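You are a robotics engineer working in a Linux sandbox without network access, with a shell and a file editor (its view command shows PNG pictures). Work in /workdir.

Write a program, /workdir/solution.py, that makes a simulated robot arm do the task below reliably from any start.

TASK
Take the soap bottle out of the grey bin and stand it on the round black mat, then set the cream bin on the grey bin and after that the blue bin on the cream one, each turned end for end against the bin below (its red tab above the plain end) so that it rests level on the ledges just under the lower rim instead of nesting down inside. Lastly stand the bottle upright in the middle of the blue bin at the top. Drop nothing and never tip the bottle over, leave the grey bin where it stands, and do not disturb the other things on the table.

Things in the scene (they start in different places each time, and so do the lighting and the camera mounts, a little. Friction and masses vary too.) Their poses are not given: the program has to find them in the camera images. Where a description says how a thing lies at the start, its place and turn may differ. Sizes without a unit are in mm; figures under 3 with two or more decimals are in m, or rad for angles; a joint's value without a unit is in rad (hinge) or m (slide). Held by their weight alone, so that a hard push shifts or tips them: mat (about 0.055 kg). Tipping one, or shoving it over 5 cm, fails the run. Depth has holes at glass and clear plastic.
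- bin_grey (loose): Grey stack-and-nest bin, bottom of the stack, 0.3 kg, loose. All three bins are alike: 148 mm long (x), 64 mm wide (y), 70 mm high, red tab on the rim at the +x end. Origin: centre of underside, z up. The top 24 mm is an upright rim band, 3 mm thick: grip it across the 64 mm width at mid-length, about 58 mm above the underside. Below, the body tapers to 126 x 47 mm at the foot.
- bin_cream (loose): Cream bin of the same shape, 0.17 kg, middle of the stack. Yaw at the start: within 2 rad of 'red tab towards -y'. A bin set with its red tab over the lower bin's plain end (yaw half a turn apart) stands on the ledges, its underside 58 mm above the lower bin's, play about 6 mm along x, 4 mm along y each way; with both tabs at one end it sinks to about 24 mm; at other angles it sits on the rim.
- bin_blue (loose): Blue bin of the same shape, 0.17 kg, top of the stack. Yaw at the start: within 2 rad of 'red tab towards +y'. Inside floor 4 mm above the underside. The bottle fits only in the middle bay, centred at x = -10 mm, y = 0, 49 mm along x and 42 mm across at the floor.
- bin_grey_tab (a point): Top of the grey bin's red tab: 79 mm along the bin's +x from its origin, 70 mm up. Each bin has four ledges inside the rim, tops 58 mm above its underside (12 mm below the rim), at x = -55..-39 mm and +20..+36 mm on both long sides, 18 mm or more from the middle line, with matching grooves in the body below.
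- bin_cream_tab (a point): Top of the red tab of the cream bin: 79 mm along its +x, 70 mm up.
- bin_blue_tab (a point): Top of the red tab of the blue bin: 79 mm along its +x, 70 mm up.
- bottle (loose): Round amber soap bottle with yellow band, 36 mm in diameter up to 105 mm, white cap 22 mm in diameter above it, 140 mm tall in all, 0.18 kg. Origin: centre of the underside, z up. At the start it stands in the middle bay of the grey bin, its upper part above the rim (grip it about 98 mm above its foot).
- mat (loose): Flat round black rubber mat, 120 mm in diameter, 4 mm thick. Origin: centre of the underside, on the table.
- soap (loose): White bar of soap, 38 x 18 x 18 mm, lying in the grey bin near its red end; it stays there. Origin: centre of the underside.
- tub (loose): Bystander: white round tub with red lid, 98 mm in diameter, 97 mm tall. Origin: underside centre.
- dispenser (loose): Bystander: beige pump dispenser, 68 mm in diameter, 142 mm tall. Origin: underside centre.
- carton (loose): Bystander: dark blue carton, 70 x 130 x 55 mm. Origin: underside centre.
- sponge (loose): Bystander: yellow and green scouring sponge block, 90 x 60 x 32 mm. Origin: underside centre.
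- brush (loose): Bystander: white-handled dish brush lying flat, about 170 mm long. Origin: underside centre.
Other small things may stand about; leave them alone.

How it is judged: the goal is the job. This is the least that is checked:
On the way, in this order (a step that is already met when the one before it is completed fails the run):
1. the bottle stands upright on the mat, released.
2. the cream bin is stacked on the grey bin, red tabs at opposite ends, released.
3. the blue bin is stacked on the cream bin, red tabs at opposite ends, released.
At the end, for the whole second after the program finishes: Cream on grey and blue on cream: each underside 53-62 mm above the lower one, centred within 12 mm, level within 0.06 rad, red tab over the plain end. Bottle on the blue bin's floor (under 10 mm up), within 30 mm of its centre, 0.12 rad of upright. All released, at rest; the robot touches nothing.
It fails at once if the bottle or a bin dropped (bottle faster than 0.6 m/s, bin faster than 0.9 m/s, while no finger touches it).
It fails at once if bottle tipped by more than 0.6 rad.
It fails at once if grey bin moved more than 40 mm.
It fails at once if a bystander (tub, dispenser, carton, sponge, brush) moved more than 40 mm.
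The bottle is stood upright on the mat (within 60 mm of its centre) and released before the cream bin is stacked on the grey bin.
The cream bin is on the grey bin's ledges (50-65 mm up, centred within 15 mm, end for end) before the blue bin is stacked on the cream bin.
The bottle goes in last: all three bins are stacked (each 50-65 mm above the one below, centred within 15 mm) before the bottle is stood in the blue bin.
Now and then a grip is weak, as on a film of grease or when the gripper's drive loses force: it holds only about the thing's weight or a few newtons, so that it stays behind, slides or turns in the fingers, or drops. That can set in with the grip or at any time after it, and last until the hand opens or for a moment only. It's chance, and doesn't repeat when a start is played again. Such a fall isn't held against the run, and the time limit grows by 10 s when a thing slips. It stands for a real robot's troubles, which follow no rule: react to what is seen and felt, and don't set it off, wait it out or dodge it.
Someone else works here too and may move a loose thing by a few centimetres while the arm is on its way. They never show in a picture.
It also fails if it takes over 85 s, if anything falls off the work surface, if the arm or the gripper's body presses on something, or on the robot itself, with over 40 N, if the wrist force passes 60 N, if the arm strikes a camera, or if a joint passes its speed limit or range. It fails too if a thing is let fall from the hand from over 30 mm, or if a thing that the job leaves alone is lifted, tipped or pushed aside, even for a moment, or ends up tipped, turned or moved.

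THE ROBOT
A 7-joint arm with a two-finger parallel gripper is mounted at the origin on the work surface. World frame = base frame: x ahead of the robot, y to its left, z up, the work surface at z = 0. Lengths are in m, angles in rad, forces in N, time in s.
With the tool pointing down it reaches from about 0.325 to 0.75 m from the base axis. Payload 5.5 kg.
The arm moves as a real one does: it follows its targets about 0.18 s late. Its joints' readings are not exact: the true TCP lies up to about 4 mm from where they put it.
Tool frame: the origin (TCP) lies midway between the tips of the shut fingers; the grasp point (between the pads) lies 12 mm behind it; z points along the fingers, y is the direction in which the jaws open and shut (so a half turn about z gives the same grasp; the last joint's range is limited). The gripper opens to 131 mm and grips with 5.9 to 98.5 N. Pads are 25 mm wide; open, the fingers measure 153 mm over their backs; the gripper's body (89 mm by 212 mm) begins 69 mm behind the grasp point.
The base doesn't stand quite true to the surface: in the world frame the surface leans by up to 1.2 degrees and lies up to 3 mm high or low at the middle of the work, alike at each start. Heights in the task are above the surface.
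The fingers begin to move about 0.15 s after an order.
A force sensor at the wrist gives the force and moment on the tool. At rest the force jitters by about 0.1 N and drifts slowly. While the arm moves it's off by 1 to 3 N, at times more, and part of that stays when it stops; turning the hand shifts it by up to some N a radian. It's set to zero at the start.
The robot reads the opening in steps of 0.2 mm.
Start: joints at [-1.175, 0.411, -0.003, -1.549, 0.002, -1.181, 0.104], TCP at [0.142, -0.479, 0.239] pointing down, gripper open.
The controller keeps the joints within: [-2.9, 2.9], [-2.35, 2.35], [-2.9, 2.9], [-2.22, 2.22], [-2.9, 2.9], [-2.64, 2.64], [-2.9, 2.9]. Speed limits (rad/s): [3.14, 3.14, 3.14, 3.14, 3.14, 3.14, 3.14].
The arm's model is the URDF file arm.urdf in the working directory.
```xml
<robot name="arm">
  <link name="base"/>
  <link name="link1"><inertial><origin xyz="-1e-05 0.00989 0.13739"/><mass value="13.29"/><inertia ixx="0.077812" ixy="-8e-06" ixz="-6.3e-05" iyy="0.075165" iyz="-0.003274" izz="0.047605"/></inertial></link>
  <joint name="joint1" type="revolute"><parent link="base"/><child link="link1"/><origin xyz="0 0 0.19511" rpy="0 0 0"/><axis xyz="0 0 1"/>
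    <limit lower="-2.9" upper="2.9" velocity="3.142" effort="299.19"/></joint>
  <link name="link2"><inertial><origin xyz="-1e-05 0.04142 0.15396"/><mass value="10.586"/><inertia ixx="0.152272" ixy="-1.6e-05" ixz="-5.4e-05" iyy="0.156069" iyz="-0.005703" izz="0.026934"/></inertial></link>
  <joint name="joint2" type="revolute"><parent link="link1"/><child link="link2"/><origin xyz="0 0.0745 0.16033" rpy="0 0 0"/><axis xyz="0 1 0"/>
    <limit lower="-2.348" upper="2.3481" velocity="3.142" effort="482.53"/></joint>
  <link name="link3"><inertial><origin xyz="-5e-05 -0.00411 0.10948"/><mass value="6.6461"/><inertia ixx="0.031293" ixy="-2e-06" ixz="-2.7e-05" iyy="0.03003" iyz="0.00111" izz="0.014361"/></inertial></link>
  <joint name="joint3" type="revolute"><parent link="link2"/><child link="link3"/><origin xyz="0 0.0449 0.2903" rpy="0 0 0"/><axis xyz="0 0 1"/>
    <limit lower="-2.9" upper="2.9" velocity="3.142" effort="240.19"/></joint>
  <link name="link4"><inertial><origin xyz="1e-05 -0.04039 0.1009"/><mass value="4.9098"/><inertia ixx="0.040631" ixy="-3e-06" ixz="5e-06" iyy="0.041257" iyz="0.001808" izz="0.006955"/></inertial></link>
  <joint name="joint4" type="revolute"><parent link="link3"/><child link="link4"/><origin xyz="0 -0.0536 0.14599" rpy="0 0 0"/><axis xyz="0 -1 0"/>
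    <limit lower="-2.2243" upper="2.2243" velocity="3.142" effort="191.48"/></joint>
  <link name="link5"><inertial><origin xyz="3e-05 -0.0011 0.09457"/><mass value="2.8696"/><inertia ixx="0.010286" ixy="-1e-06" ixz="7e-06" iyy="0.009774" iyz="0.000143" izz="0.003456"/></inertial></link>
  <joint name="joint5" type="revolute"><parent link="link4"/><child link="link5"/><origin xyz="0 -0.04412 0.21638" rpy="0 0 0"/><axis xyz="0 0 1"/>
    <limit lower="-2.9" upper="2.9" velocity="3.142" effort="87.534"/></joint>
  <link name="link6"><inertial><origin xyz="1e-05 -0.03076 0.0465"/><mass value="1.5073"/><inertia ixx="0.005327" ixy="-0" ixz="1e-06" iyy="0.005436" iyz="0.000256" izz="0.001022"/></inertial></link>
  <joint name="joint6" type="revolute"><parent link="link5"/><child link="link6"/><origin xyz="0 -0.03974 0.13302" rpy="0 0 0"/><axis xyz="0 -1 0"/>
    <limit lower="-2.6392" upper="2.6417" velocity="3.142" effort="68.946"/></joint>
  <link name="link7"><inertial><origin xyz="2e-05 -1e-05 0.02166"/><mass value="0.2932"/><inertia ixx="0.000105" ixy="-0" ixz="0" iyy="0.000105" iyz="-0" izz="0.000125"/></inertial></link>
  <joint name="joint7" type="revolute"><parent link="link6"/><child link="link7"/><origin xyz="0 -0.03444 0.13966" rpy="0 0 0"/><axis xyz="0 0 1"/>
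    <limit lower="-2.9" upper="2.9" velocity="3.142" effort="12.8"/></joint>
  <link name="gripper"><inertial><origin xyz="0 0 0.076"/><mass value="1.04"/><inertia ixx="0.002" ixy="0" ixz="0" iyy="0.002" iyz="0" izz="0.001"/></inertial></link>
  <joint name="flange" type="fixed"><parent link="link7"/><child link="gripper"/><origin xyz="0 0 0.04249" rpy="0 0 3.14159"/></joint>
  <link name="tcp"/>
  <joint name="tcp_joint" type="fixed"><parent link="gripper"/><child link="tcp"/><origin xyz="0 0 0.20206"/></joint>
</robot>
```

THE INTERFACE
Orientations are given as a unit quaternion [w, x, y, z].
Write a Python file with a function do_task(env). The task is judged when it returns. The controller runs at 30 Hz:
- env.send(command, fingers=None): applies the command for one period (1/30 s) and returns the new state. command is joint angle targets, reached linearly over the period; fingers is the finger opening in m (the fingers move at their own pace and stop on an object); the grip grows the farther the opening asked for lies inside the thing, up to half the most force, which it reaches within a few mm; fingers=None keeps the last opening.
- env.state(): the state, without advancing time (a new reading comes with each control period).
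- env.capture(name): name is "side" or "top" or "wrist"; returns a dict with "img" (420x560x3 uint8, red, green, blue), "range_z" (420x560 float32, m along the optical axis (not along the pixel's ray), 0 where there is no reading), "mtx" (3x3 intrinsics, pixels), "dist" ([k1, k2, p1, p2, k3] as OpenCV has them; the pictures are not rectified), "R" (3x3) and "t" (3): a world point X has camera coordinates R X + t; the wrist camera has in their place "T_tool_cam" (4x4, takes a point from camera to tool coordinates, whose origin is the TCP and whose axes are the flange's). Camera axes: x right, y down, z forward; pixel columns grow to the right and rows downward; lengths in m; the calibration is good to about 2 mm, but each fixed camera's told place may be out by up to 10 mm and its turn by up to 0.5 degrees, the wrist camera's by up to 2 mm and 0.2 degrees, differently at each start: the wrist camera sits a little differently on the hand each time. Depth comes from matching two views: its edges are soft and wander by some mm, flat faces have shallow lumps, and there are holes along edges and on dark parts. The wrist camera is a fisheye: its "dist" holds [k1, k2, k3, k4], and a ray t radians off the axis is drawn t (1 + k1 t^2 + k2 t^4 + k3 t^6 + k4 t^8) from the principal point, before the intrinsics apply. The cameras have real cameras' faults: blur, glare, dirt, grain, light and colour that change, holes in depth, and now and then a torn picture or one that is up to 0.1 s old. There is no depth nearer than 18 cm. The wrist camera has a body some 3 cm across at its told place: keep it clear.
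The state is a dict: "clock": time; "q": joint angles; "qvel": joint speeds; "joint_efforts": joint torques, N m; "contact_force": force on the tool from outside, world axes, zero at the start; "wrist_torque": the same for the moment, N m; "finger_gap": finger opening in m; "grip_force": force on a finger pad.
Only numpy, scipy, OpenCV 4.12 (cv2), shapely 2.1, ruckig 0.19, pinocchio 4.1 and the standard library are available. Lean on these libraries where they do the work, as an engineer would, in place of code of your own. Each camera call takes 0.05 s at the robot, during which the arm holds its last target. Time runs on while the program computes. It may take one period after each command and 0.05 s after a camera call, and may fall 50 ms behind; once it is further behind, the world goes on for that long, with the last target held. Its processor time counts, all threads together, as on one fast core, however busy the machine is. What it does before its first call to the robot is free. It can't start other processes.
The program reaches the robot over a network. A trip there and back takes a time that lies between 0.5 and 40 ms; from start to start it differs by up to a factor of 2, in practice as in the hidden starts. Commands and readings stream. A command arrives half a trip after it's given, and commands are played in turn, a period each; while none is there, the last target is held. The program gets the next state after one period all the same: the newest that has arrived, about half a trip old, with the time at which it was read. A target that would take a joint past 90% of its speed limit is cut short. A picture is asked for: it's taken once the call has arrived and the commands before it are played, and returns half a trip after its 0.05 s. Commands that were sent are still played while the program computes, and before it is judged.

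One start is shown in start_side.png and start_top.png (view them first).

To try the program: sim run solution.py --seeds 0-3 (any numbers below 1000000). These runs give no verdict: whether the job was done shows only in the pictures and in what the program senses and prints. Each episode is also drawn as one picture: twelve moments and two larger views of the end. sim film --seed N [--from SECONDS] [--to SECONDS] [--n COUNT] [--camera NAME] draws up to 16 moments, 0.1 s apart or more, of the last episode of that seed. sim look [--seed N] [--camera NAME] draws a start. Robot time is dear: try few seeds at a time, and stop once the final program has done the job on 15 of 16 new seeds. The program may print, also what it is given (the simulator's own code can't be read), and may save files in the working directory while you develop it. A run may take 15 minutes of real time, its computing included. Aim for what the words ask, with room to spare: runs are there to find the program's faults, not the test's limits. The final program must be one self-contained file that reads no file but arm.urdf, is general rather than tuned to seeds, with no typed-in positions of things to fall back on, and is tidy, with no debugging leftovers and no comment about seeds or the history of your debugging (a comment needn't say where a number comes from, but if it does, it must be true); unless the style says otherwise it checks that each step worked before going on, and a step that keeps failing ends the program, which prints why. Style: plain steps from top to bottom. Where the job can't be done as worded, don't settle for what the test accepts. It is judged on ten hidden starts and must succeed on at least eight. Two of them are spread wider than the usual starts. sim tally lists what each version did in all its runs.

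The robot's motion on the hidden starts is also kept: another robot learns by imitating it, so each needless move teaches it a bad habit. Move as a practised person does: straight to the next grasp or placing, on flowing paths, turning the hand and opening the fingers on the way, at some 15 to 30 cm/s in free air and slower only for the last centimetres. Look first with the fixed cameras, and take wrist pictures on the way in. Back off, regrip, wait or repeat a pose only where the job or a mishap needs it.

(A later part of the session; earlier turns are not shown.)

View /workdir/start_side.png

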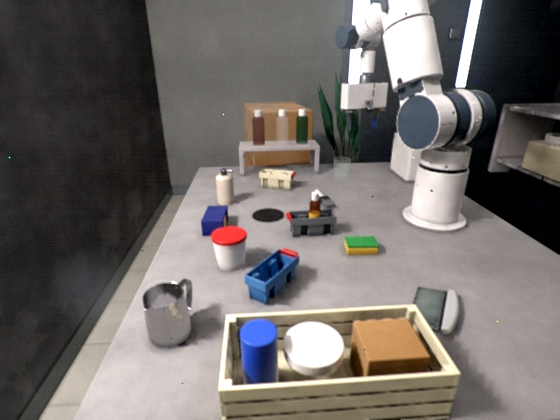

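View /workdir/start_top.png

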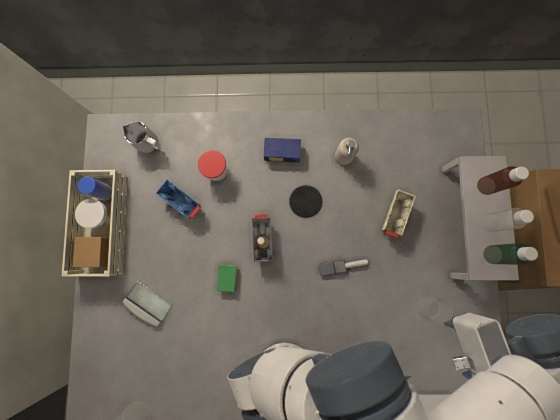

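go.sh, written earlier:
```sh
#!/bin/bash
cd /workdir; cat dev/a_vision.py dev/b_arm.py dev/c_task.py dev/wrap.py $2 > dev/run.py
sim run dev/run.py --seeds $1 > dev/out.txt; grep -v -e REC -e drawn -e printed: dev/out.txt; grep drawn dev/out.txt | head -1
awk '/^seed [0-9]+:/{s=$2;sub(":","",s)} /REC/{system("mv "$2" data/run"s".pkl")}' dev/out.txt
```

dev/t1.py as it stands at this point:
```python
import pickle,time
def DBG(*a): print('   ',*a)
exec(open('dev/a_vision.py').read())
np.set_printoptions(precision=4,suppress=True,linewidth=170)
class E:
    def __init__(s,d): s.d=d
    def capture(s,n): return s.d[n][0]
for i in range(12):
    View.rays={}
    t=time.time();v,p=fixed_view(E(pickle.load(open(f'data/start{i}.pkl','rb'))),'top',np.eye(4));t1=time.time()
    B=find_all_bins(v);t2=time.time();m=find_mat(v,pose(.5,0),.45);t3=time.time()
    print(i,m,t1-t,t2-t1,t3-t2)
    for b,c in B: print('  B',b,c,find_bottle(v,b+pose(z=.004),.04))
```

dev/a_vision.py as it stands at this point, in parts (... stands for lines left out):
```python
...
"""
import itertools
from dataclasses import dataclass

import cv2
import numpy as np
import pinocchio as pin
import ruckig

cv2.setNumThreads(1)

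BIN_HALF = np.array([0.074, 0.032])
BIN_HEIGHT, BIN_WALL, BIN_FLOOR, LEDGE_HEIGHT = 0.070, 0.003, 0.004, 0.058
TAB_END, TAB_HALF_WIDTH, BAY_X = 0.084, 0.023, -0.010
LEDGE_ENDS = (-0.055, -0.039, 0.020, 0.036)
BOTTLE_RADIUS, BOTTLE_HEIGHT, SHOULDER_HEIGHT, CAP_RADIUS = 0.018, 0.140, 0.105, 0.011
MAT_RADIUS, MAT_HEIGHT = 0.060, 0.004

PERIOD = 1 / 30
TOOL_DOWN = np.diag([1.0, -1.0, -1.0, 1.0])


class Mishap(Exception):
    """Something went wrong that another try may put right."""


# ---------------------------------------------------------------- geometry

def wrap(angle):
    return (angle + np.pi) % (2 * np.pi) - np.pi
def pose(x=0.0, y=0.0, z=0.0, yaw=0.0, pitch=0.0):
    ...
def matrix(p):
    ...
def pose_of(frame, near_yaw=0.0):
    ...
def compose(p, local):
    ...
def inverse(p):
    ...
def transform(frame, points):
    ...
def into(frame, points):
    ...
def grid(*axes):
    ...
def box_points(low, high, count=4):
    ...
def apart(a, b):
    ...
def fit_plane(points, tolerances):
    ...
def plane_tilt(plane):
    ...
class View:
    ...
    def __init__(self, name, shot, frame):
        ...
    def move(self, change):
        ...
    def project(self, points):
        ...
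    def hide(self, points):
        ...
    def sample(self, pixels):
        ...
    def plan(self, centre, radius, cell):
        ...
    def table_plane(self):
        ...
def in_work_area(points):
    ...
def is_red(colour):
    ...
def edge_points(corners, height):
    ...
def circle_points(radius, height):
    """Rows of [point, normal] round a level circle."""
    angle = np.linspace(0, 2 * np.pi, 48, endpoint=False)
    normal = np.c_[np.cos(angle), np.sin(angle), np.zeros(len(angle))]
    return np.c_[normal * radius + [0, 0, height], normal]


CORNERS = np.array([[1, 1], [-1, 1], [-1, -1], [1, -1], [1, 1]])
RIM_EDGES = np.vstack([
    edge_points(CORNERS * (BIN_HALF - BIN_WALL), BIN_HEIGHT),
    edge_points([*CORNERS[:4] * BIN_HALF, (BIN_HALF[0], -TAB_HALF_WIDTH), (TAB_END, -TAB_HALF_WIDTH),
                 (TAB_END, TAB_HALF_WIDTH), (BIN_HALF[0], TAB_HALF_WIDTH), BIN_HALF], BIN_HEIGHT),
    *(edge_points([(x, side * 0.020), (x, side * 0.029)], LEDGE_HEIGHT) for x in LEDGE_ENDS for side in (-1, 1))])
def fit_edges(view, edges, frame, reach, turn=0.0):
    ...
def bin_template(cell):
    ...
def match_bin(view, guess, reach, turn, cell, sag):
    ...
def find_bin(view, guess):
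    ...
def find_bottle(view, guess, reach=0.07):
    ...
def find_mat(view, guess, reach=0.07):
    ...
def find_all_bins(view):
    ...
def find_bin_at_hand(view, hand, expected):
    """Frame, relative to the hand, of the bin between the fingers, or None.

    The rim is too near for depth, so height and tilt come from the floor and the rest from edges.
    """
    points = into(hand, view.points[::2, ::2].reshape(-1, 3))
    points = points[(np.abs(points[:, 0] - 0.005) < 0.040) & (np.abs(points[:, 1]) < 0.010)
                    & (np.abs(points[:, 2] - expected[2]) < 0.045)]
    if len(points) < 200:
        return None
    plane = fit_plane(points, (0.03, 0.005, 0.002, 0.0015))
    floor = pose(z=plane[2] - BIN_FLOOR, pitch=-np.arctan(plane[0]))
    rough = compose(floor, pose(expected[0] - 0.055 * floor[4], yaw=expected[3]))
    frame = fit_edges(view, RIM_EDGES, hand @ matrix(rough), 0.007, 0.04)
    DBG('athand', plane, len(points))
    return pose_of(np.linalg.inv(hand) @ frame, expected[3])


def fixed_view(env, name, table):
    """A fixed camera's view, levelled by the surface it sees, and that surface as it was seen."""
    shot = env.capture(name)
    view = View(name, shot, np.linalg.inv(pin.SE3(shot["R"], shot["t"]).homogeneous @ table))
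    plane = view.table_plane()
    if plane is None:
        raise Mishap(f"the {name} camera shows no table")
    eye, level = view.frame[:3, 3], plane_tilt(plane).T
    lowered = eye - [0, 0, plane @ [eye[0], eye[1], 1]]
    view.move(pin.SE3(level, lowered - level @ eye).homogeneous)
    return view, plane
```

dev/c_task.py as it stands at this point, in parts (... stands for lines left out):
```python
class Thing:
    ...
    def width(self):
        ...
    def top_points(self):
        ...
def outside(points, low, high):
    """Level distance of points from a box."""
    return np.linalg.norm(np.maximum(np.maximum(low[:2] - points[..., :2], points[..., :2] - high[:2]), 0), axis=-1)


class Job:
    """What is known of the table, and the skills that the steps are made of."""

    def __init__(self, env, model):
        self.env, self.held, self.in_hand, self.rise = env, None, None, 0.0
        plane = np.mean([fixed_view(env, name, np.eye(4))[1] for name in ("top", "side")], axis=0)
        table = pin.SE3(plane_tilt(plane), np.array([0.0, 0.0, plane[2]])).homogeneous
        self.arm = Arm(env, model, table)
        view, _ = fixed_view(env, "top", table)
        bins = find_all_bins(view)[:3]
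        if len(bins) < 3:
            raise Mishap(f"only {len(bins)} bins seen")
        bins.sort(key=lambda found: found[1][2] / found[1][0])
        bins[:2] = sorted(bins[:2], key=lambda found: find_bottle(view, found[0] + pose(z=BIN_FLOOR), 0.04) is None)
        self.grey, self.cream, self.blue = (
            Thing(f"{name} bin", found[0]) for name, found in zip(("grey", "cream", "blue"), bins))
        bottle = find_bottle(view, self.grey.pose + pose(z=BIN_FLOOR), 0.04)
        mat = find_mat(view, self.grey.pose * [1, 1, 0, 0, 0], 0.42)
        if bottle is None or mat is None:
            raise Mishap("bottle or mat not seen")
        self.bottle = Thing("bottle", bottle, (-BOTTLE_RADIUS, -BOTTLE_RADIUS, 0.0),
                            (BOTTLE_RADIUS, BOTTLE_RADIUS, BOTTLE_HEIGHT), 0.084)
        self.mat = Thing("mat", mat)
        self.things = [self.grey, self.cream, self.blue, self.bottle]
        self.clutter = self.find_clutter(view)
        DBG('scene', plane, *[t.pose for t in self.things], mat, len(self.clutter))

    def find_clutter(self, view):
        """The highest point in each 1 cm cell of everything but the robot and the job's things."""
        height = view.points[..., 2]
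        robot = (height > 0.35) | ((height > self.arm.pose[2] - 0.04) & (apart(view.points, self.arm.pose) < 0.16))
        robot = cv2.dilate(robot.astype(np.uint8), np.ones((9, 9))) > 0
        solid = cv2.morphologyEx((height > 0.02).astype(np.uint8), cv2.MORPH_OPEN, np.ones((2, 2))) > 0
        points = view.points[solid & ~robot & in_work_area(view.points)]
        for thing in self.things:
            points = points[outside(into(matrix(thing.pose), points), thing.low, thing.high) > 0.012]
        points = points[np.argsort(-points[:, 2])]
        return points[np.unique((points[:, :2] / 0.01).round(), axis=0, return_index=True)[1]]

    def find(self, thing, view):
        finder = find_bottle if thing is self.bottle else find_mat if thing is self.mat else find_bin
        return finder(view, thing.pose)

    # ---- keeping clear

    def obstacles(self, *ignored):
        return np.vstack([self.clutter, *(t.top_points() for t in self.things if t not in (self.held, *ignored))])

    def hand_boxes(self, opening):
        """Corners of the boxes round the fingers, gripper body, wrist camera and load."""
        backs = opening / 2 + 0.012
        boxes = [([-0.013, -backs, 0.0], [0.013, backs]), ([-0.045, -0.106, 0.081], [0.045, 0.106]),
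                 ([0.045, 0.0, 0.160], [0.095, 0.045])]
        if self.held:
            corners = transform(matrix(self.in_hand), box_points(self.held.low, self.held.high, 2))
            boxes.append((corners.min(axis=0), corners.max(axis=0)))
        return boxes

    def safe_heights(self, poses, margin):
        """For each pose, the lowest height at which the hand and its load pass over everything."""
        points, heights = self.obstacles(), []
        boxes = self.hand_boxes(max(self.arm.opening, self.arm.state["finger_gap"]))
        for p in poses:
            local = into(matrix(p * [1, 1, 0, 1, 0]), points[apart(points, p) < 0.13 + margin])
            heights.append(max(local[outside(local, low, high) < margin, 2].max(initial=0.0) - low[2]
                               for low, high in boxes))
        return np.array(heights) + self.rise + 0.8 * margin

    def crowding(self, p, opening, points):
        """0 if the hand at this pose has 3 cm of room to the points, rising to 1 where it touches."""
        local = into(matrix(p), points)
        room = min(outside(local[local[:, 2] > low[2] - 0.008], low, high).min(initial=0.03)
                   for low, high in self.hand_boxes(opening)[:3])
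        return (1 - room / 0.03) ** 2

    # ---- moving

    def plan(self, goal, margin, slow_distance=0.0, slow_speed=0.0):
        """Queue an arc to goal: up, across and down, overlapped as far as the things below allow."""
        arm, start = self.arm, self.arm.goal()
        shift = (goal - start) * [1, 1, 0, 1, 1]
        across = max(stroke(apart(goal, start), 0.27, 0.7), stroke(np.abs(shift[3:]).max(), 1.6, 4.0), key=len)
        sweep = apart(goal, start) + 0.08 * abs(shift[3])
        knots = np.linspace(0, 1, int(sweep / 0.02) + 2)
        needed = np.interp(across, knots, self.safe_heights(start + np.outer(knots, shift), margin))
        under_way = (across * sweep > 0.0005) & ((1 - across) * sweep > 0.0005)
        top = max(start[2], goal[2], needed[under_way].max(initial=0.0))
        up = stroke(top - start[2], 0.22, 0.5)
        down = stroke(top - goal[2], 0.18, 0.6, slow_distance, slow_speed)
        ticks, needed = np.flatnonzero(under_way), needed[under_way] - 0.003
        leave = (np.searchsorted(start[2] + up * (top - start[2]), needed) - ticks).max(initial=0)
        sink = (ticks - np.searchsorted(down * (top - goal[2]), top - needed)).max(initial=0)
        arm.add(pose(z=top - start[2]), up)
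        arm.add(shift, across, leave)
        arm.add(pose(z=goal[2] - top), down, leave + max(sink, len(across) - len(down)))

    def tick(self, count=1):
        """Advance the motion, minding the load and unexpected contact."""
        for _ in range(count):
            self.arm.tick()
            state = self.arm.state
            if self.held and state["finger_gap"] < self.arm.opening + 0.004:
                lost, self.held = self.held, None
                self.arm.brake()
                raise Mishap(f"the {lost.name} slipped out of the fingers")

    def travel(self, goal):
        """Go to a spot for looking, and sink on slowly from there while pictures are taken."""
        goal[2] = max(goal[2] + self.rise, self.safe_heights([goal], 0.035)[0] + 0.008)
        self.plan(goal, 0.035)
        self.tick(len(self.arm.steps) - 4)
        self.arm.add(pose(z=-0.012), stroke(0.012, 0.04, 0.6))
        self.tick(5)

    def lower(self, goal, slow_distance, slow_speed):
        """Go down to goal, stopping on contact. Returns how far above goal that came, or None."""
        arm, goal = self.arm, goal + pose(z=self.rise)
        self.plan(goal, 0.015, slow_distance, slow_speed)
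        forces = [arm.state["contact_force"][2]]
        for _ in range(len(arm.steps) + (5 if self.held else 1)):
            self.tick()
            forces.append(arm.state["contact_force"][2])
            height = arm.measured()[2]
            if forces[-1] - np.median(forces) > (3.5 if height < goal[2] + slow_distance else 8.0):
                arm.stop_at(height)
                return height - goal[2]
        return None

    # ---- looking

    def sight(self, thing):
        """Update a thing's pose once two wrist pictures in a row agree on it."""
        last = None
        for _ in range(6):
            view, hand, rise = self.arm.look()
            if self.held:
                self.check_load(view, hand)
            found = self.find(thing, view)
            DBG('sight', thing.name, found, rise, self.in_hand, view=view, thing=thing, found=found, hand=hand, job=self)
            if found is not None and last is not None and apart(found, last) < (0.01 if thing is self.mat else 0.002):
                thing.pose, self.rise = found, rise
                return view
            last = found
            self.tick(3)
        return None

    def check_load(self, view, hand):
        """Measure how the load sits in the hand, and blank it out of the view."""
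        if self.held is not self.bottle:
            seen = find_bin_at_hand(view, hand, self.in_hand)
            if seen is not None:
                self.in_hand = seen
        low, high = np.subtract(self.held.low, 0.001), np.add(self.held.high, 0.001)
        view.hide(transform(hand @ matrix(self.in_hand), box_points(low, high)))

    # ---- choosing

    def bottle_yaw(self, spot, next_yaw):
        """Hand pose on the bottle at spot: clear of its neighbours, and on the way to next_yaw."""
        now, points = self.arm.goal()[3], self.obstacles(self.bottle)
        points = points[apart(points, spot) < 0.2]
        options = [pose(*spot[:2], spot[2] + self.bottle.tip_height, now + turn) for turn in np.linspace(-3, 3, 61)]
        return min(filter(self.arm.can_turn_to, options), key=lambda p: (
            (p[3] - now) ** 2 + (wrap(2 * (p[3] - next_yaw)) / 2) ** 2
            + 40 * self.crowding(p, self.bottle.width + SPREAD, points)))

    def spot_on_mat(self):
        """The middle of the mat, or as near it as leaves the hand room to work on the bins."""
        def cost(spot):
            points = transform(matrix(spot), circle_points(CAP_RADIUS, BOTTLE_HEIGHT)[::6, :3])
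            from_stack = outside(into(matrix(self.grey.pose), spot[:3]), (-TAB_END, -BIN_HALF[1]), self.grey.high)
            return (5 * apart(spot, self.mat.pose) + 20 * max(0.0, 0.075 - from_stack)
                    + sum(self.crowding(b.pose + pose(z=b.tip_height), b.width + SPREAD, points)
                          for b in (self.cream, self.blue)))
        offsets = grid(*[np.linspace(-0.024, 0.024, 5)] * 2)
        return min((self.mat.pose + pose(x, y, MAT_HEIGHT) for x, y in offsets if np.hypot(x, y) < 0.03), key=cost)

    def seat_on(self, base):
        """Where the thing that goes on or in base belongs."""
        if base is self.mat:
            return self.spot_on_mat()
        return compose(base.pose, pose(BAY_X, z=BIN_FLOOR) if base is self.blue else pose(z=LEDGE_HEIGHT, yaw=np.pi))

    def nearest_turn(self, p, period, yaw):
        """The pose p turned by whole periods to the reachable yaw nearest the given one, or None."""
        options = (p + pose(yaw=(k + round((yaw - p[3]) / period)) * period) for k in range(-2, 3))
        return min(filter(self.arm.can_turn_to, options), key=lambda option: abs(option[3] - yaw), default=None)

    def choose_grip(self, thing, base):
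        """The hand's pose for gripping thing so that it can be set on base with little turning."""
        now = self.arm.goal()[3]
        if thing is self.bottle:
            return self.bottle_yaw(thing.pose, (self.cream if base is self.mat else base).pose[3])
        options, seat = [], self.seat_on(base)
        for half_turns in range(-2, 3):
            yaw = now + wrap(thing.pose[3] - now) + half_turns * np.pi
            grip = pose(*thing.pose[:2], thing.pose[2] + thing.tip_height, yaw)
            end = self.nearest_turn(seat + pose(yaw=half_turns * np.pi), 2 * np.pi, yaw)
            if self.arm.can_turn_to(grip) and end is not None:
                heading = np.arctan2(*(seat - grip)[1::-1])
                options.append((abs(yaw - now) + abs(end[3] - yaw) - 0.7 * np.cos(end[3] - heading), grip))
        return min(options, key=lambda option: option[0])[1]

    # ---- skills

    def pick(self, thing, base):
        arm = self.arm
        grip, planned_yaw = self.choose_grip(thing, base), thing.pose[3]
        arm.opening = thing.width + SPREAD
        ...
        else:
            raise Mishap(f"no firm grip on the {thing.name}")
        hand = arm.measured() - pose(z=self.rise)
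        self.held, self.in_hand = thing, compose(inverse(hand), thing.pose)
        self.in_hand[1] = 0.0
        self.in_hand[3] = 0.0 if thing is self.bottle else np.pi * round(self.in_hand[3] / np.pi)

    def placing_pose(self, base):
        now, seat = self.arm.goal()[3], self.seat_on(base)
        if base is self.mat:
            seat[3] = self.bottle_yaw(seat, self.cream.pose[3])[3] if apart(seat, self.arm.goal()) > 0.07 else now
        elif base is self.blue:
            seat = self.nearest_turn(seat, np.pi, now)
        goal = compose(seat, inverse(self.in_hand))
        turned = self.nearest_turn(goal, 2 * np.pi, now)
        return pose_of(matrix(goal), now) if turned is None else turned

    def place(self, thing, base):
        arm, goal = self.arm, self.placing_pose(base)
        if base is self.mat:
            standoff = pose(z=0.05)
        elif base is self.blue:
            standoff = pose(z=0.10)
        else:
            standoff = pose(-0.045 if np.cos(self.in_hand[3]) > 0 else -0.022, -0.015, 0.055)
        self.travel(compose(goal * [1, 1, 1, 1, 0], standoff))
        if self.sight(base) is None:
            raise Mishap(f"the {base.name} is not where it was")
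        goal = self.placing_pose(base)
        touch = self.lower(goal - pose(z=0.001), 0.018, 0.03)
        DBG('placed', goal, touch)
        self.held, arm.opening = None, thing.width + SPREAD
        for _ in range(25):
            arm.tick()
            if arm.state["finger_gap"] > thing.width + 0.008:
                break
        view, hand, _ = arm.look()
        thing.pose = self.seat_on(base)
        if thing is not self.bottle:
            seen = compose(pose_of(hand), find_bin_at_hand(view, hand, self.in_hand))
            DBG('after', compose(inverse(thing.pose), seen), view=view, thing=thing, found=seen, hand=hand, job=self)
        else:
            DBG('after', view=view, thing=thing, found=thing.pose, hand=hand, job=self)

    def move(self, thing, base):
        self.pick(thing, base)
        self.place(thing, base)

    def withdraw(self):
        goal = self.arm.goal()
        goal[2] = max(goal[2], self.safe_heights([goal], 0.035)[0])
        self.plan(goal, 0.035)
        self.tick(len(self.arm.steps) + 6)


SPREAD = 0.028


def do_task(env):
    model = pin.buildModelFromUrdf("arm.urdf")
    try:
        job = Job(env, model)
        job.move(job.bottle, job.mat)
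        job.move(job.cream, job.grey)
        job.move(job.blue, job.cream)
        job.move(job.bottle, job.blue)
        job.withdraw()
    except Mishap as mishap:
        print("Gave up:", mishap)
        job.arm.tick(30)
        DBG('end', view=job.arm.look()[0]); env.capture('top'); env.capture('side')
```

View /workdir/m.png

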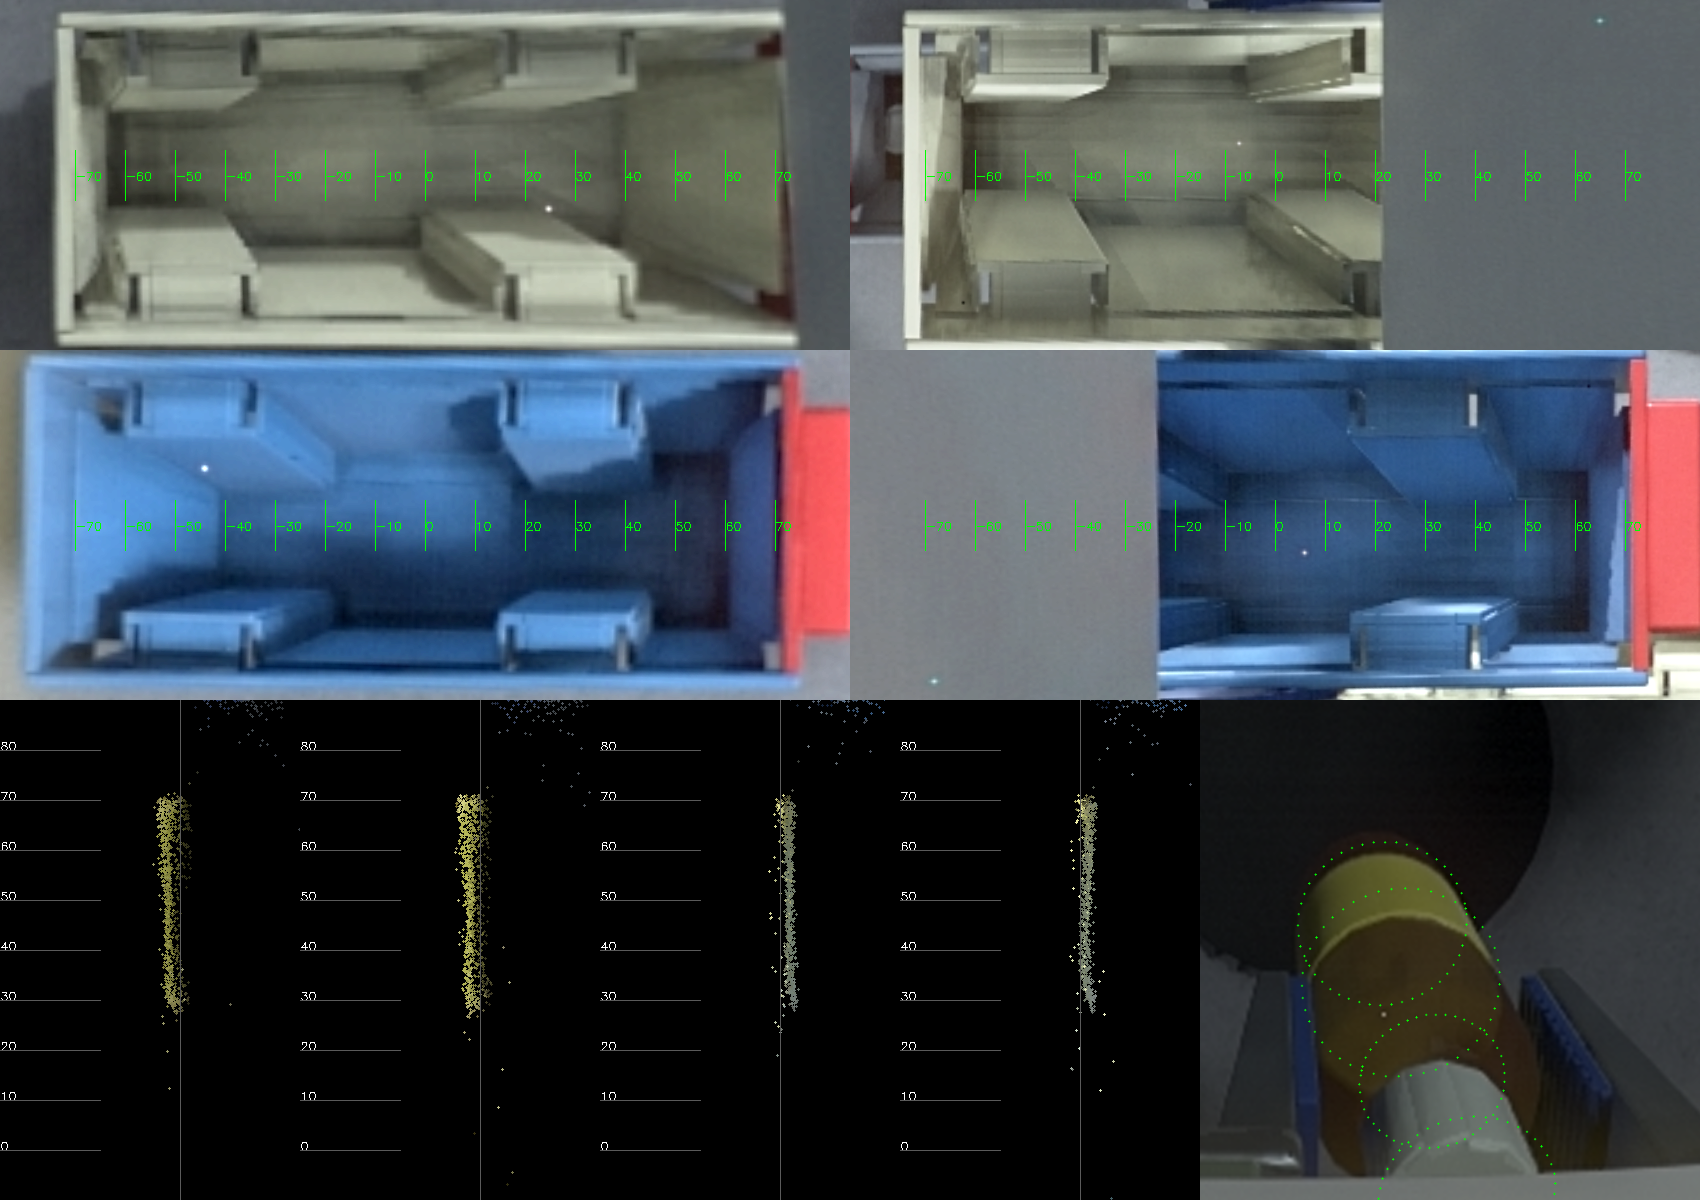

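```bash
cd /workdir; cat > dev/ed.py <<'E'
class Ed:
    def __init__(s,f): s.f='/workdir/dev/'+f;s.s=open(s.f).read()
    def __call__(s,a,b):
        assert s.s.count(a)==1,(s.s.count(a),a)
        s.s=s.s.replace(a,b);s.w()
    def span(s,a,b,new):
        i=s.s.index(a);j=s.s.index(b,i) if b else len(s.s);s.s=s.s[:i]+new+s.s[j:];s.w()
    def w(s): open(s.f,'w').write(s.s)
E
PYTHONPATH=dev python3 - <<'E'
from ed import Ed
R=Ed('a_vision.py')
R("import ruckig\n","import ruckig\nfrom scipy.optimize import least_squares\n")
R("LEDGE_ENDS = (-0.055, -0.039, 0.020, 0.036)","LEDGE_ENDS = (-0.0573, -0.0368, 0.0178, 0.0383)  # as measured in wrist pictures")
R("(x, side * 0.020), (x, side * 0.029)","(x, side * 0.019), (x, side * 0.028)")
R("MAT_RADIUS, MAT_HEIGHT = 0.060, 0.004\n","BAND_TOP = 0.070  # of the bottle's yellow band, as measured in wrist pictures\nMAT_RADIUS, MAT_HEIGHT = 0.060, 0.004\n")
R("PERIOD = 1 / 30\n","""PERIOD = 1 / 30
LAG = 6  # periods by which the arm trails its targets
SPREAD = 0.028  # how much wider than a thing the fingers open
FIRM_GRIP = 30.0  # N on a pad
TRIES = 4
""")
R('''    DBG('athand', plane, len(points))
    return pose_of(np.linalg.inv(hand) @ frame, expected[3])
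''','''    return pose_of(np.linalg.inv(hand) @ frame, expected[3])


def find_bottle_at_hand(view, hand, expected):
    """Pose, relative to the hand, of the bottle between the fingers, from its opaque band, or None."""
    points = into(hand, view.points[view.hidden == 0][::2])
    local = into(matrix(expected), points)
    band = ((np.abs(local[:, 0] - 0.012) < 0.020) & (np.abs(points[:, 1]) < 0.014)
            & (local[:, 2] > 0.008) & (local[:, 2] < BAND_TOP + 0.012))
    x, y, z = points[band].T
    if len(x) < 60:
        return None
    fit = least_squares(lambda p: np.hypot(x - p[0] - p[2] * z, y - p[1]) - BOTTLE_RADIUS,
                        [x.mean() - 0.016, 0.0, 0.0], loss="cauchy", f_scale=0.0007, x_scale=[1, 1, 30], max_nfev=20)
    on_band = np.abs(fit.fun) < 0.0015
    DBG('athand', fit.x, len(x), on_band.mean())
    if on_band.mean() < 0.7 or np.ptp(z[on_band]) < 0.015:
        return None
    axis = pose(*fit.x[:2], pitch=np.arctan(fit.x[2]))
    top = np.percentile(into(matrix(axis), points[band][on_band])[:, 2], 96)
    return compose(axis, pose(z=top - BAND_TOP))
''')
R('"""Frame, relative to the hand, of the bin','"""Pose, relative to the hand, of the bin')
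R('''    floor = pose(z=plane''','''    on_floor = np.abs(points[:, :2] @ plane[:2] + plane[2] - points[:, 2]) < 0.002
    DBG('athand', plane, len(points), on_floor.mean())
    if on_floor.mean() < 0.6:
        return None
    floor = pose(z=plane''')
R=Ed('c_task.py')
R.span("    def safe_heights","    def crowding",'''    def safe_heights(self, poses, margin, opening=0.0):
        """For each pose, the height at which hand and load just clear all that is within margin."""
        points, heights = self.obstacles(), []
        boxes = self.hand_boxes(max(opening, self.arm.opening, self.arm.state["finger_gap"]))
        for p in poses:
            local = into(matrix(p * [1, 1, 0, 1, 0]), points[apart(points, p) < 0.13 + margin])
            heights.append(max(local[outside(local, low, high) < margin, 2].max(initial=0.0) - low[2]
                               for low, high in boxes))
        return np.array(heights) + self.rise

''')
R.span("    def plan(","    # ---- choosing",'''    def plan(self, goal, margin, opening=0.0, slow=()):
        """Queue an arc to goal: up, across and down, overlapped as far as the things below allow.

        Returns the number of periods until the hand is clear and starts across.
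        """
        arm, start = self.arm, self.arm.goal()
        shift = (goal - start) * [1, 1, 0, 1, 1]
        across = max(stroke(apart(goal, start), 0.26, 0.7), stroke(np.abs(shift[3:]).max(), 1.6, 4.0), key=len)
        sweep = apart(goal, start) + 0.08 * abs(shift[3])
        knots = np.linspace(0, 1, int(sweep / 0.02) + 2)
        clear = np.interp(across, knots, self.safe_heights(start + np.outer(knots, shift), margin, opening))
        from_ends = np.minimum(across, 1 - across) * sweep
        ticks = np.flatnonzero(from_ends > 0.001)
        needed = (clear + np.minimum(0.003 + 0.5 * from_ends, 0.8 * margin))[ticks]
        top = max(start[2], goal[2], clear[ticks].max(initial=-1.0) + margin)
        up = stroke(top - start[2], 0.20, 0.5)
        down = stroke(top - goal[2], 0.18, 0.6, *slow)
        leave = (np.searchsorted(start[2] + up * (top - start[2]), needed) - ticks).max(initial=0)
        sink = (ticks - np.searchsorted(down * (top - goal[2]), top - needed)).max(initial=0)
        arm.add(pose(z=top - start[2]), up)
        arm.add(shift, across, leave)
        arm.add(pose(z=goal[2] - top), down, leave + max(sink, len(across) - len(down)))
        return leave

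    def tick(self, count=1):
        """Advance the motion, minding the grip on the load."""
        for _ in range(count):
            self.arm.tick()
            if self.held and self.arm.state["finger_gap"] < self.arm.opening + 0.004:
                raise self.lose_load()

    def lose_load(self):
        lost, self.held = self.held, None
        lost.pose[:2] = self.arm.measured()[:2]
        self.arm.brake()
        return Mishap(f"the {lost.name} slipped out of the fingers")

    def travel(self, goal, opening=None):
        """Go to a spot for looking, setting the fingers on the way, and start to sink slowly."""
        arm = self.arm
        opening = opening or arm.opening
        goal[2] = max(goal[2] + self.rise, self.safe_heights([goal], 0.025, opening)[0] + 0.035)
        leave = self.plan(goal, 0.04, opening)
        self.tick(min(leave + LAG, len(arm.steps) - 4))
        arm.opening = opening
        self.tick(len(arm.steps) - 4)
        arm.add(pose(z=-0.015), stroke(0.015, 0.06, 0.8))
        self.tick(5)

    def lower(self, goal, slow_distance, slow_speed):
        """Go down to goal, stopping on contact. Returns how far above goal that came, or None."""
        arm, goal = self.arm, goal + pose(z=self.rise)
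        self.plan(goal, 0.015, slow=(slow_distance, slow_speed))
        forces = [arm.state["contact_force"][2]]
        for _ in range(len(arm.steps) + (LAG if self.held else -2)):
            self.tick()
            forces.append(arm.state["contact_force"][2])
            height = arm.measured()[2]
            if forces[-1] - np.median(forces) > (3.5 if self.held and height < goal[2] + slow_distance else 8.0):
                arm.stop_at(height)
                return height - goal[2]
        return None

    def set_fingers(self, opening, done):
        """Order an opening and wait for done(gap, grip force). Returns whether that came."""
        self.arm.opening = opening
        for _ in range(20):
            self.arm.tick()
            if done(self.arm.state["finger_gap"], self.arm.state["grip_force"]):
                return True
        return False

    def release(self, thing):
        self.held = None
        self.set_fingers(thing.width + SPREAD, lambda gap, _: gap > thing.width + 0.006)

    # ---- looking

    def sight(self, thing):
        """Update a thing's pose once two wrist pictures agree on it. Returns the view, or None."""
        seen, load_missed = [], 0
        for _ in range(5):
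            view, hand, rise = self.arm.look()
            if self.held:
                load = self.find_at_hand(self.held, view, hand)
                if load is None:
                    load_missed += 1
                    DBG('noload', view=view, thing=thing, hand=hand, job=self)
                    self.tick(2)
                    continue
                self.in_hand = load
                view.hide(transform(hand @ matrix(load), 1.02 * box_points(self.held.low, self.held.high)))
            found = self.find(thing, view)
            DBG('sight', thing.name, found, rise, self.held and self.in_hand, view=view, thing=thing, found=found, hand=hand, job=self)
            if found is not None:
                if any(apart(found, other) < (0.01 if thing is self.mat else 0.002) for other in seen):
                    DBG('moved', thing.name, found - thing.pose)
                    thing.pose, self.rise = found, rise
                    return view
                seen.append(found)
            self.tick(3)
        if load_missed > 3:
            raise Mishap(f"the {self.held.name} cannot be made out in the hand")
        return None

    def find_at_hand(self, thing, view, hand):
        return (find_bottle_at_hand if thing is self.bottle else find_bin_at_hand)(view, hand, self.in_hand)

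    def search(self, thing, levels):
        """Look from higher up for a thing that has strayed, standing at one of the given heights."""
        arm = self.arm
        spot = pose(*thing.pose[:2], max(levels) + 0.22, arm.goal()[3])
        self.travel(compose(spot, pose(-0.11 if self.held else -0.04)), None if self.held else thing.width + SPREAD)
        for _, level in itertools.product(range(2), sorted(levels, reverse=True)):
            view, guess = arm.look()[0], pose(*thing.pose[:2], level, thing.pose[3])
            if thing is self.bottle:
                found = find_bottle(view, guess, 0.15)
            elif thing is self.mat:
                found = find_mat(view, guess, 0.15)
            else:
                found = match_bin(view, guess, 0.12, np.pi, 0.003, 0.024)[1]
            DBG('search', level, found, view=view, thing=thing, found=found)
            if found is not None and all(np.linalg.norm((found - other.pose)[:3]) > 0.04
                                         for other in self.things if other.width == thing.width and other is not thing):
                thing.pose = found
                return
            self.tick()
        raise Mishap(f"the {thing.name} is not to be seen standing upright")

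    def align_layout(self, view):
        """Take the top camera's offset out of the layout, going by the grey bin in a wrist view."""
        grey = find_bin(view, self.grey.pose)
        DBG('align', grey is not None and grey - self.grey.pose, view=view, thing=self.grey, found=grey)
        if grey is None:
            return
        if apart(grey, self.grey.pose) < 0.02:
            offset = (grey - self.grey.pose)[:2]
            for located in (self.clutter, self.cream.pose, self.blue.pose, self.mat.pose):
                located[..., :2] += offset
        self.grey.pose = grey

''')
R.span("    # ---- skills",None,'''    def placing_pose(self, base):
        """The hand's pose that puts the load in its seat on base."""
        now, seat = self.arm.goal(), self.seat_on(base)
        if base is self.mat:
            seat[3] = self.bottle_yaw(seat, self.cream.pose[3] if apart(seat, now) > 0.07 else now[3])[3]
        elif base is self.blue:
            seat = self.nearest_turn(seat, np.pi, now[3])
        goal = compose(seat, inverse(self.in_hand))
        goal[3] = now[3] + wrap(goal[3] - now[3])
        turned = self.nearest_turn(goal, 2 * np.pi, now[3])
        return goal if turned is None or abs(goal[3] - now[3]) < 0.3 else turned

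    # ---- skills

    def pick(self, thing, base):
        arm = self.arm
        grip, planned_yaw = self.choose_grip(thing, base), thing.pose[3]
        self.travel(grip + pose(z=0.105), thing.width + SPREAD)
        view = self.sight(thing)
        if view is None:
            raise Mishap(f"the {thing.name} is not where it was")
        if base is self.mat:
            self.align_layout(view)
        grip[:2] = thing.pose[:2]
        if thing is self.bottle:
            grip = self.bottle_yaw(thing.pose, grip[3])
        else:
            grip[3] += wrap(thing.pose[3] - planned_yaw)
        DBG('grip', grip, 'crowd', self.crowding(grip, arm.opening, self.obstacles(thing)))
        if self.lower(grip, 0.02, 0.07) is not None:
            raise Mishap(f"the hand met something on the way down to the {thing.name}")
        for _ in range(2):
            if self.set_fingers(thing.width - 0.024,
                                lambda gap, force: force > FIRM_GRIP and abs(gap - thing.width) < 0.003):
                break
            print(f"Weak grip on the {thing.name}.")
            self.release(thing)
        else:
            raise Mishap(f"no firm grip on the {thing.name}")
        self.held = thing
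        self.in_hand = pose(z=-thing.tip_height, yaw=0.0 if thing is self.bottle else wrap(thing.pose[3] - grip[3]))

    def place(self, thing, base):
        """Bring the load over base, find base again, and let go once the load is down in its seat."""
        if thing is self.bottle:
            standoff = pose(z=0.055 if base is self.mat else 0.105)
        else:  # a little short of the seat, where the camera sees the lower bin past the load
            standoff = pose(-0.045 if np.cos(self.in_hand[3]) > 0 else -0.022, -0.015, 0.058)
        for _ in range(TRIES):
            self.travel(compose(self.placing_pose(base) * [1, 1, 1, 1, 0], standoff))
            if self.sight(base) is None:
                print(f"The {base.name} is not where it was.")
                self.search(base, [base.pose[2]])
                continue
            goal = self.placing_pose(base)
            touch = self.lower(goal - pose(z=0.0005), 0.010 if base is self.mat else 0.016, 0.027)
            DBG('placed', goal, touch)
            if touch is None or touch < 0.005 or self.is_seated(thing, base):
                self.release(thing)
                return
            print(f"The {thing.name} touched down too high.")
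        raise Mishap(f"the {thing.name} does not go onto the {base.name}")

    def is_seated(self, thing, base):
        """Whether the thing between the fingers is seen to stand level in its seat on base."""
        for _ in range(3):
            view, hand, _ = self.arm.look()
            seen = self.find_at_hand(thing, view, hand)
            if seen is not None:
                seat = self.mat.pose + pose(z=MAT_HEIGHT) if base is self.mat else self.seat_on(base)
                seen = compose(pose_of(hand), seen)
                DBG('after', thing.name, compose(inverse(seat), seen), view=view, thing=thing, found=seen, hand=hand, job=self)
                thing.pose = pose(*seen[:2], seat[2], seen[3])
                if (apart(seen, seat) < (0.04 if base is self.mat else 0.009)
                        and abs(seen[2] - seat[2]) < 0.0035 and abs(seen[4]) < (0.08 if thing is self.bottle else 0.045)):
                    return True
            self.tick(2)
        return False

    def move(self, thing, base):
        """Set thing on base and check that it stands there; after a mishap, find it and try again."""
        levels = {0.0, thing.pose[2], self.seat_on(base)[2]}
        for attempt in range(TRIES):
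            try:
                if attempt:
                    self.search(thing, levels)
                self.pick(thing, base)
                self.place(thing, base)
                if self.is_seated(thing, base):
                    return
                raise Mishap(f"the {thing.name} does not stand properly on the {base.name}")
            except Mishap as mishap:
                DBG('MISHAP', str(mishap))
                if self.held or attempt == TRIES - 1:
                    raise
                print(f"Trying again: {mishap}.")

    def withdraw(self):
        """Lift the open hand clear of what it has put down."""
        goal = self.arm.goal()
        goal[2] = max(goal[2], self.safe_heights([goal], 0.04)[0] + 0.03)
        self.plan(goal, 0.04)
        self.tick(len(self.arm.steps) + LAG)


def do_task(env):
    model = pin.buildModelFromUrdf("arm.urdf")
    try:
        job = Job(env, model)
        job.move(job.bottle, job.mat)
        job.move(job.cream, job.grey)
        job.move(job.blue, job.cream)
        job.move(job.bottle, job.blue)
        job.withdraw()
        print("Done: the bins are stacked and the bottle stands in the blue one.")
    except Mishap as mishap:
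        print(f"Gave up: {mishap}.")
''')
E
cat > dev/sum.py <<'E'
import sys,pickle,numpy as np
np.set_printoptions(precision=1,suppress=True,linewidth=200)
for s in sys.argv[1:]:
    R=pickle.load(open(f'data/run{s}.pkl','rb'));print('== seed',s,'pics',len(R['caps']));line=''
    for t,a in R['txt']:
        if a[0]=='moved': line+=' %s mv%.0f/%.2f'%(a[1][:5],np.hypot(*a[2][:2])*1000,a[2][3] if 'bin' in a[1] else 0)
        if a[0]=='grip': line+=' crowd %.2f'%a[3]
        if a[0]=='sight' and a[4] is not None: ih=a[4]
        if a[0]=='placed': line+=' ih%s touch %s'%(ih[[0,1,2,4]]*1000,a[2] and round(a[2]*1000,1))
        if a[0]=='after': print('%5.1f'%t,line,'after',a[2][[0,1,2,4]]*1000);line=''
        if a[0] in('MISHAP','noload','search'): print('%5.1f'%t,line,*a);line=''
    L=R['log'];ev=[]
    for i in range(12,len(L)):
        if all(L[j][1]<.045 for j in range(i-12,i+1)) and L[i][2]['grip_force']<45: ev.append((round(L[i][2]['clock'],2),round(L[i][2]['grip_force'],1),round(L[i][2]['finger_gap']*1000)))
    if ev: print('   weak',len(ev),ev[:6],ev[-1])
E
time dev/go.sh 2-9; python3 dev/sum.py {2..9}
```

```text
seed 2: ran (38.17 s, 0.59 s of it while the program computed)
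  peaks (forces smoothed over 0.04 s; joint_speed as a share of its limit): {'wrist_N': 12.47, 'joint_speed': 0.63}; upsets: ['mat was moved 19 mm at 4.9 s']
    Done: the bins are stacked and the bottle stands in the blue one.
seed 3: ran (38.88 s, 0.7 s of it while the program computed)
  peaks (forces smoothed over 0.04 s; joint_speed as a share of its limit): {'wrist_N': 6.47, 'joint_speed': 0.65}; upsets: ['mat was moved 25 mm at 3.3 s']
    Done: the bins are stacked and the bottle stands in the blue one.
seed 4: ran (37.78 s, 0.66 s of it while the program computed)
  peaks (forces smoothed over 0.04 s; joint_speed as a share of its limit): {'wrist_N': 6.63, 'joint_speed': 0.36}
    Done: the bins are stacked and the bottle stands in the blue one.
seed 5: ran (39.93 s, 0.69 s of it while the program computed)
  peaks (forces smoothed over 0.04 s; joint_speed as a share of its limit): {'wrist_N': 4.41, 'joint_speed': 0.38}
    Done: the bins are stacked and the bottle stands in the blue one.
seed 6: ran (10.17 s, 0.34 s of it while the program computed)
  peaks (forces smoothed over 0.04 s; joint_speed as a share of its limit): {'wrist_N': 4.25, 'joint_speed': 0.18}
    Traceback (most recent call last):
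      File "/workdir/dev/run.py", line 918, in do_task
        try:_do(_Env(env))
            ~~~^^^^^^^^^^^
      File "/workdir/dev/run.py", line 891, in do_task
        job.move(job.cream, job.grey)
        ~~~~~~~~^^^^^^^^^^^^^^^^^^^^^
      File "/workdir/dev/run.py", line 867, in move
        self.pick(thing, base)
        ~~~~~~~~~^^^^^^^^^^^^^
      File "/workdir/dev/run.py", line 797, in pick
        grip, planned_yaw = self.choose_grip(thing, base), thing.pose[3]
                            ~~~~~~~~~~~~~~~~^^^^^^^^^^^^^
      File "/workdir/dev/run.py", line 779, in choose_grip
        return min(options, key=lambda option: option[0])[1]
               ~~~^^^^^^^^^^^^^^^^^^^^^^^^^^^^^^^^^^^^^^^
    ValueError: min() iterable argument is empty
    
seed 7: ran (38.27 s, 0.51 s of it while the program computed)
  peaks (forces smoothed over 0.04 s; joint_speed as a share of its limit): {'wrist_N': 7.95, 'joint_speed': 0.65}
    Done: the bins are stacked and the bottle stands in the blue one.
seed 8: ran (10.87 s, 0.43 s of it while the program computed)
  peaks (forces smoothed over 0.04 s; joint_speed as a share of its limit): {'wrist_N': 3.58, 'joint_speed': 0.32}; upsets: ['mat was moved 16 mm at 7.3 s']
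    Traceback (most recent call last):
      File "/workdir/dev/run.py", line 918, in do_task
        try:_do(_Env(env))
            ~~~^^^^^^^^^^^
      File "/workdir/dev/run.py", line 891, in do_task
        job.move(job.cream, job.grey)
        ~~~~~~~~^^^^^^^^^^^^^^^^^^^^^
      File "/workdir/dev/run.py", line 867, in move
        self.pick(thing, base)
        ~~~~~~~~~^^^^^^^^^^^^^
      File "/workdir/dev/run.py", line 797, in pick
        grip, planned_yaw = self.choose_grip(thing, base), thing.pose[3]
                            ~~~~~~~~~~~~~~~~^^^^^^^^^^^^^
      File "/workdir/dev/run.py", line 779, in choose_grip
        return min(options, key=lambda option: option[0])[1]
               ~~~^^^^^^^^^^^^^^^^^^^^^^^^^^^^^^^^^^^^^^^
    ValueError: min() iterable argument is empty
    
seed 9: ran (39.31 s, 0.58 s of it while the program computed)
  peaks (forces smoothed over 0.04 s; joint_speed as a share of its limit): {'wrist_N': 4.57, 'joint_speed': 0.59}; upsets: ['mat was moved 22 mm at 5.2 s']
    Done: the bins are stacked and the bottle stands in the blue one.
8 run
seed 2 drawn, picture: /workdir/pics/film_23_2.png
== seed 2 pics 23
  9.1  bottl mv11/0.00 crowd 0.00 mat mv18/0.00 ih[  0.   -0.7 -85.6 -16.4] touch None after [  0.7   0.2  -1.1 -27.6]
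 18.4  cream mv2/-0.02 crowd 0.00 grey  mv4/0.02 ih[ -0.1  -1.6 -46.   -5.2] touch 1.9 after [ 0.3 -1.3  0.3  5.6]
 27.5  blue  mv2/-0.01 crowd 0.01 cream mv1/-0.00 ih[ -0.6  -0.4 -45.8  -1. ] touch 1.8 after [-0.2  0.7  0.6 -6.1]
 35.5  bottl mv2/0.00 crowd 0.00 blue  mv1/-0.00 ih[  2.3  -0.1 -86.3 -38.2] touch None after [ -1.6  -0.8   0.2 -35.9]
== seed 3 pics 24
  9.1  bottl mv4/0.00 crowd 0.00 mat mv23/0.00 ih[ -1.2  -0.1 -85.2  -8.7] touch None after [-0.3  0.7 -1.1  3. ]
 18.8  cream mv3/0.01 crowd 0.00 grey  mv3/0.04 ih[ -0.6  -0.8 -46.5   8.6] touch 1.0 after [ 0.2 -0.3 -0.2 -2.3]
 27.8  blue  mv1/-0.02 crowd 0.61 cream mv1/-0.00 ih[  0.9  -0.4 -46.3   2.7] touch None after [-0.1 -0.4  0.2  6.5]
 36.2  bottl mv2/0.00 crowd 0.00 blue  mv1/-0.01 ih[ -1.7   0.4 -85.  -10.9] touch None after [  0.7  -0.5  -1.2 -14.9]
== seed 4 pics 23
  9.3  bottl mv11/0.00 crowd 0.00 mat mv4/0.00 ih[ -0.2  -0.1 -85.4  -3.8] touch None after [ -1.2   0.2  -1.3 -15.5]
 18.2  cream mv2/0.08 crowd 0.00 grey  mv0/0.00 ih[  0.1  -0.  -46.5   4.7] touch 1.0 after [-0.8 -0.1 -0.1  9.5]
 27.0  blue  mv4/0.01 crowd 0.00 cream mv1/-0.00 ih[  0.3   0.  -48.9 -10. ] touch 1.2 after [-0.4  0.1 -0.1 -8.4]
 35.1  bottl mv4/0.00 crowd 0.00 blue  mv1/-0.01 ih[ -0.9  -1.1 -85.3 -11.6] touch None after [  0.2   1.   -0.7 -25.8]
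   weak 4 [(23.22, 36.9, 64), (23.25, 17.0, 64), (23.28, 14.0, 64), (23.32, 13.4, 64)] (23.32, 13.4, 64)
== seed 5 pics 24
  9.4  bottl mv6/0.00 crowd 0.00 mat mv4/0.00 ih[ -2.   -1.  -85.8  -7.2] touch None after [-0.1 -0.6 -0.8 -8.4]
 19.8  cream mv2/0.01 crowd 0.00 grey  mv4/0.01 ih[ -1.2  -0.4 -46.8   6.2] touch 0.6 after [ 0.4  0.3 -0.1 -0.2]
 29.1  blue  mv4/0.00 crowd 0.00 cream mv3/-0.01 ih[ -0.8  -1.2 -46.5  -0.7] touch None after [-0.1 -0.  -0.2 -5.6]
 37.2  bottl mv5/0.00 crowd 0.00 blue  mv1/0.00 ih[ -0.5  -0.7 -85.8 -12.5] touch None after [-0.4  0.  -1.7 -9. ]
== seed 6 pics 8
  8.8  bottl mv4/0.00 crowd 0.00 mat mv6/0.00 ih[ -0.7  -0.7 -85.6  -6.6] touch None after [-0.2 -0.1 -1.1  4.1]
== seed 7 pics 25
  9.3  bottl mv5/0.00 crowd 0.00 mat mv4/0.00 ih[ -1.7   0.1 -87.1 -11.6] touch None after [-0.6 -0.2 -1.  -2.1]
 17.9  cream mv4/0.01 crowd 0.00 grey  mv1/0.03 ih[ -0.1   0.  -46.4  -0. ] touch 10.4 after [-2.1 -1.8 -0.   6.6]
 18.2  after [-1.5  0.4  0.   4.8]
 27.2  blue  mv5/-0.02 crowd 0.00 cream mv1/0.01 ih[  0.1   0.  -46.3  -6.2] touch 0.9 after [ 0.5  1.3  0.1 -6.8]
 35.6  bottl mv1/0.00 crowd 0.00 blue  mv1/-0.01 ih[  1.    0.  -85.6  -6.3] touch None after [-0.   0.3 -0.9 -7.3]
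   weak 8 [(7.64, 36.9, 35), (7.67, 16.7, 35), (17.76, 24.0, 64), (17.79, 17.5, 64), (17.82, 16.2, 64), (17.86, 15.9, 64)] (17.93, 15.8, 64)
== seed 8 pics 8
  9.5  bottl mv7/0.00 crowd 0.00 mat mv14/0.00 ih[ -2.1  -0.5 -85.   18.4] touch None after [-0.7  0.1 -1.5  9.9]
== seed 9 pics 24
  9.3  bottl mv14/0.00 crowd 0.00 mat mv25/0.00 ih[  0.3  -0.5 -86.5 -26.6] touch None after [ -0.   -0.1  -1.7 -38.1]
 19.2  cream mv3/0.00 crowd 0.00 grey  mv3/0.01 ih[  1.    1.2 -46.8   6.3] touch 0.8 after [ 0.4 -2.6 -0.2 -0.4]
 28.5  blue  mv5/0.02 crowd 0.00 cream mv1/-0.01 ih[  0.4  -1.6 -46.8  -2.6] touch None after [-0.2 -0.7 -0.2  2.6]
 36.5  bottl mv3/0.00 crowd 0.00 blue  mv1/-0.01 ih[  0.4  -0.5 -86.9 -10.6] touch None after [ -0.3  -1.9  -4.1 -21.9]
 36.6  after [  0.1  -1.4  -2.8 -15. ]

real	1m49.727s
user	0m0.053s
sys	0m0.029s
```

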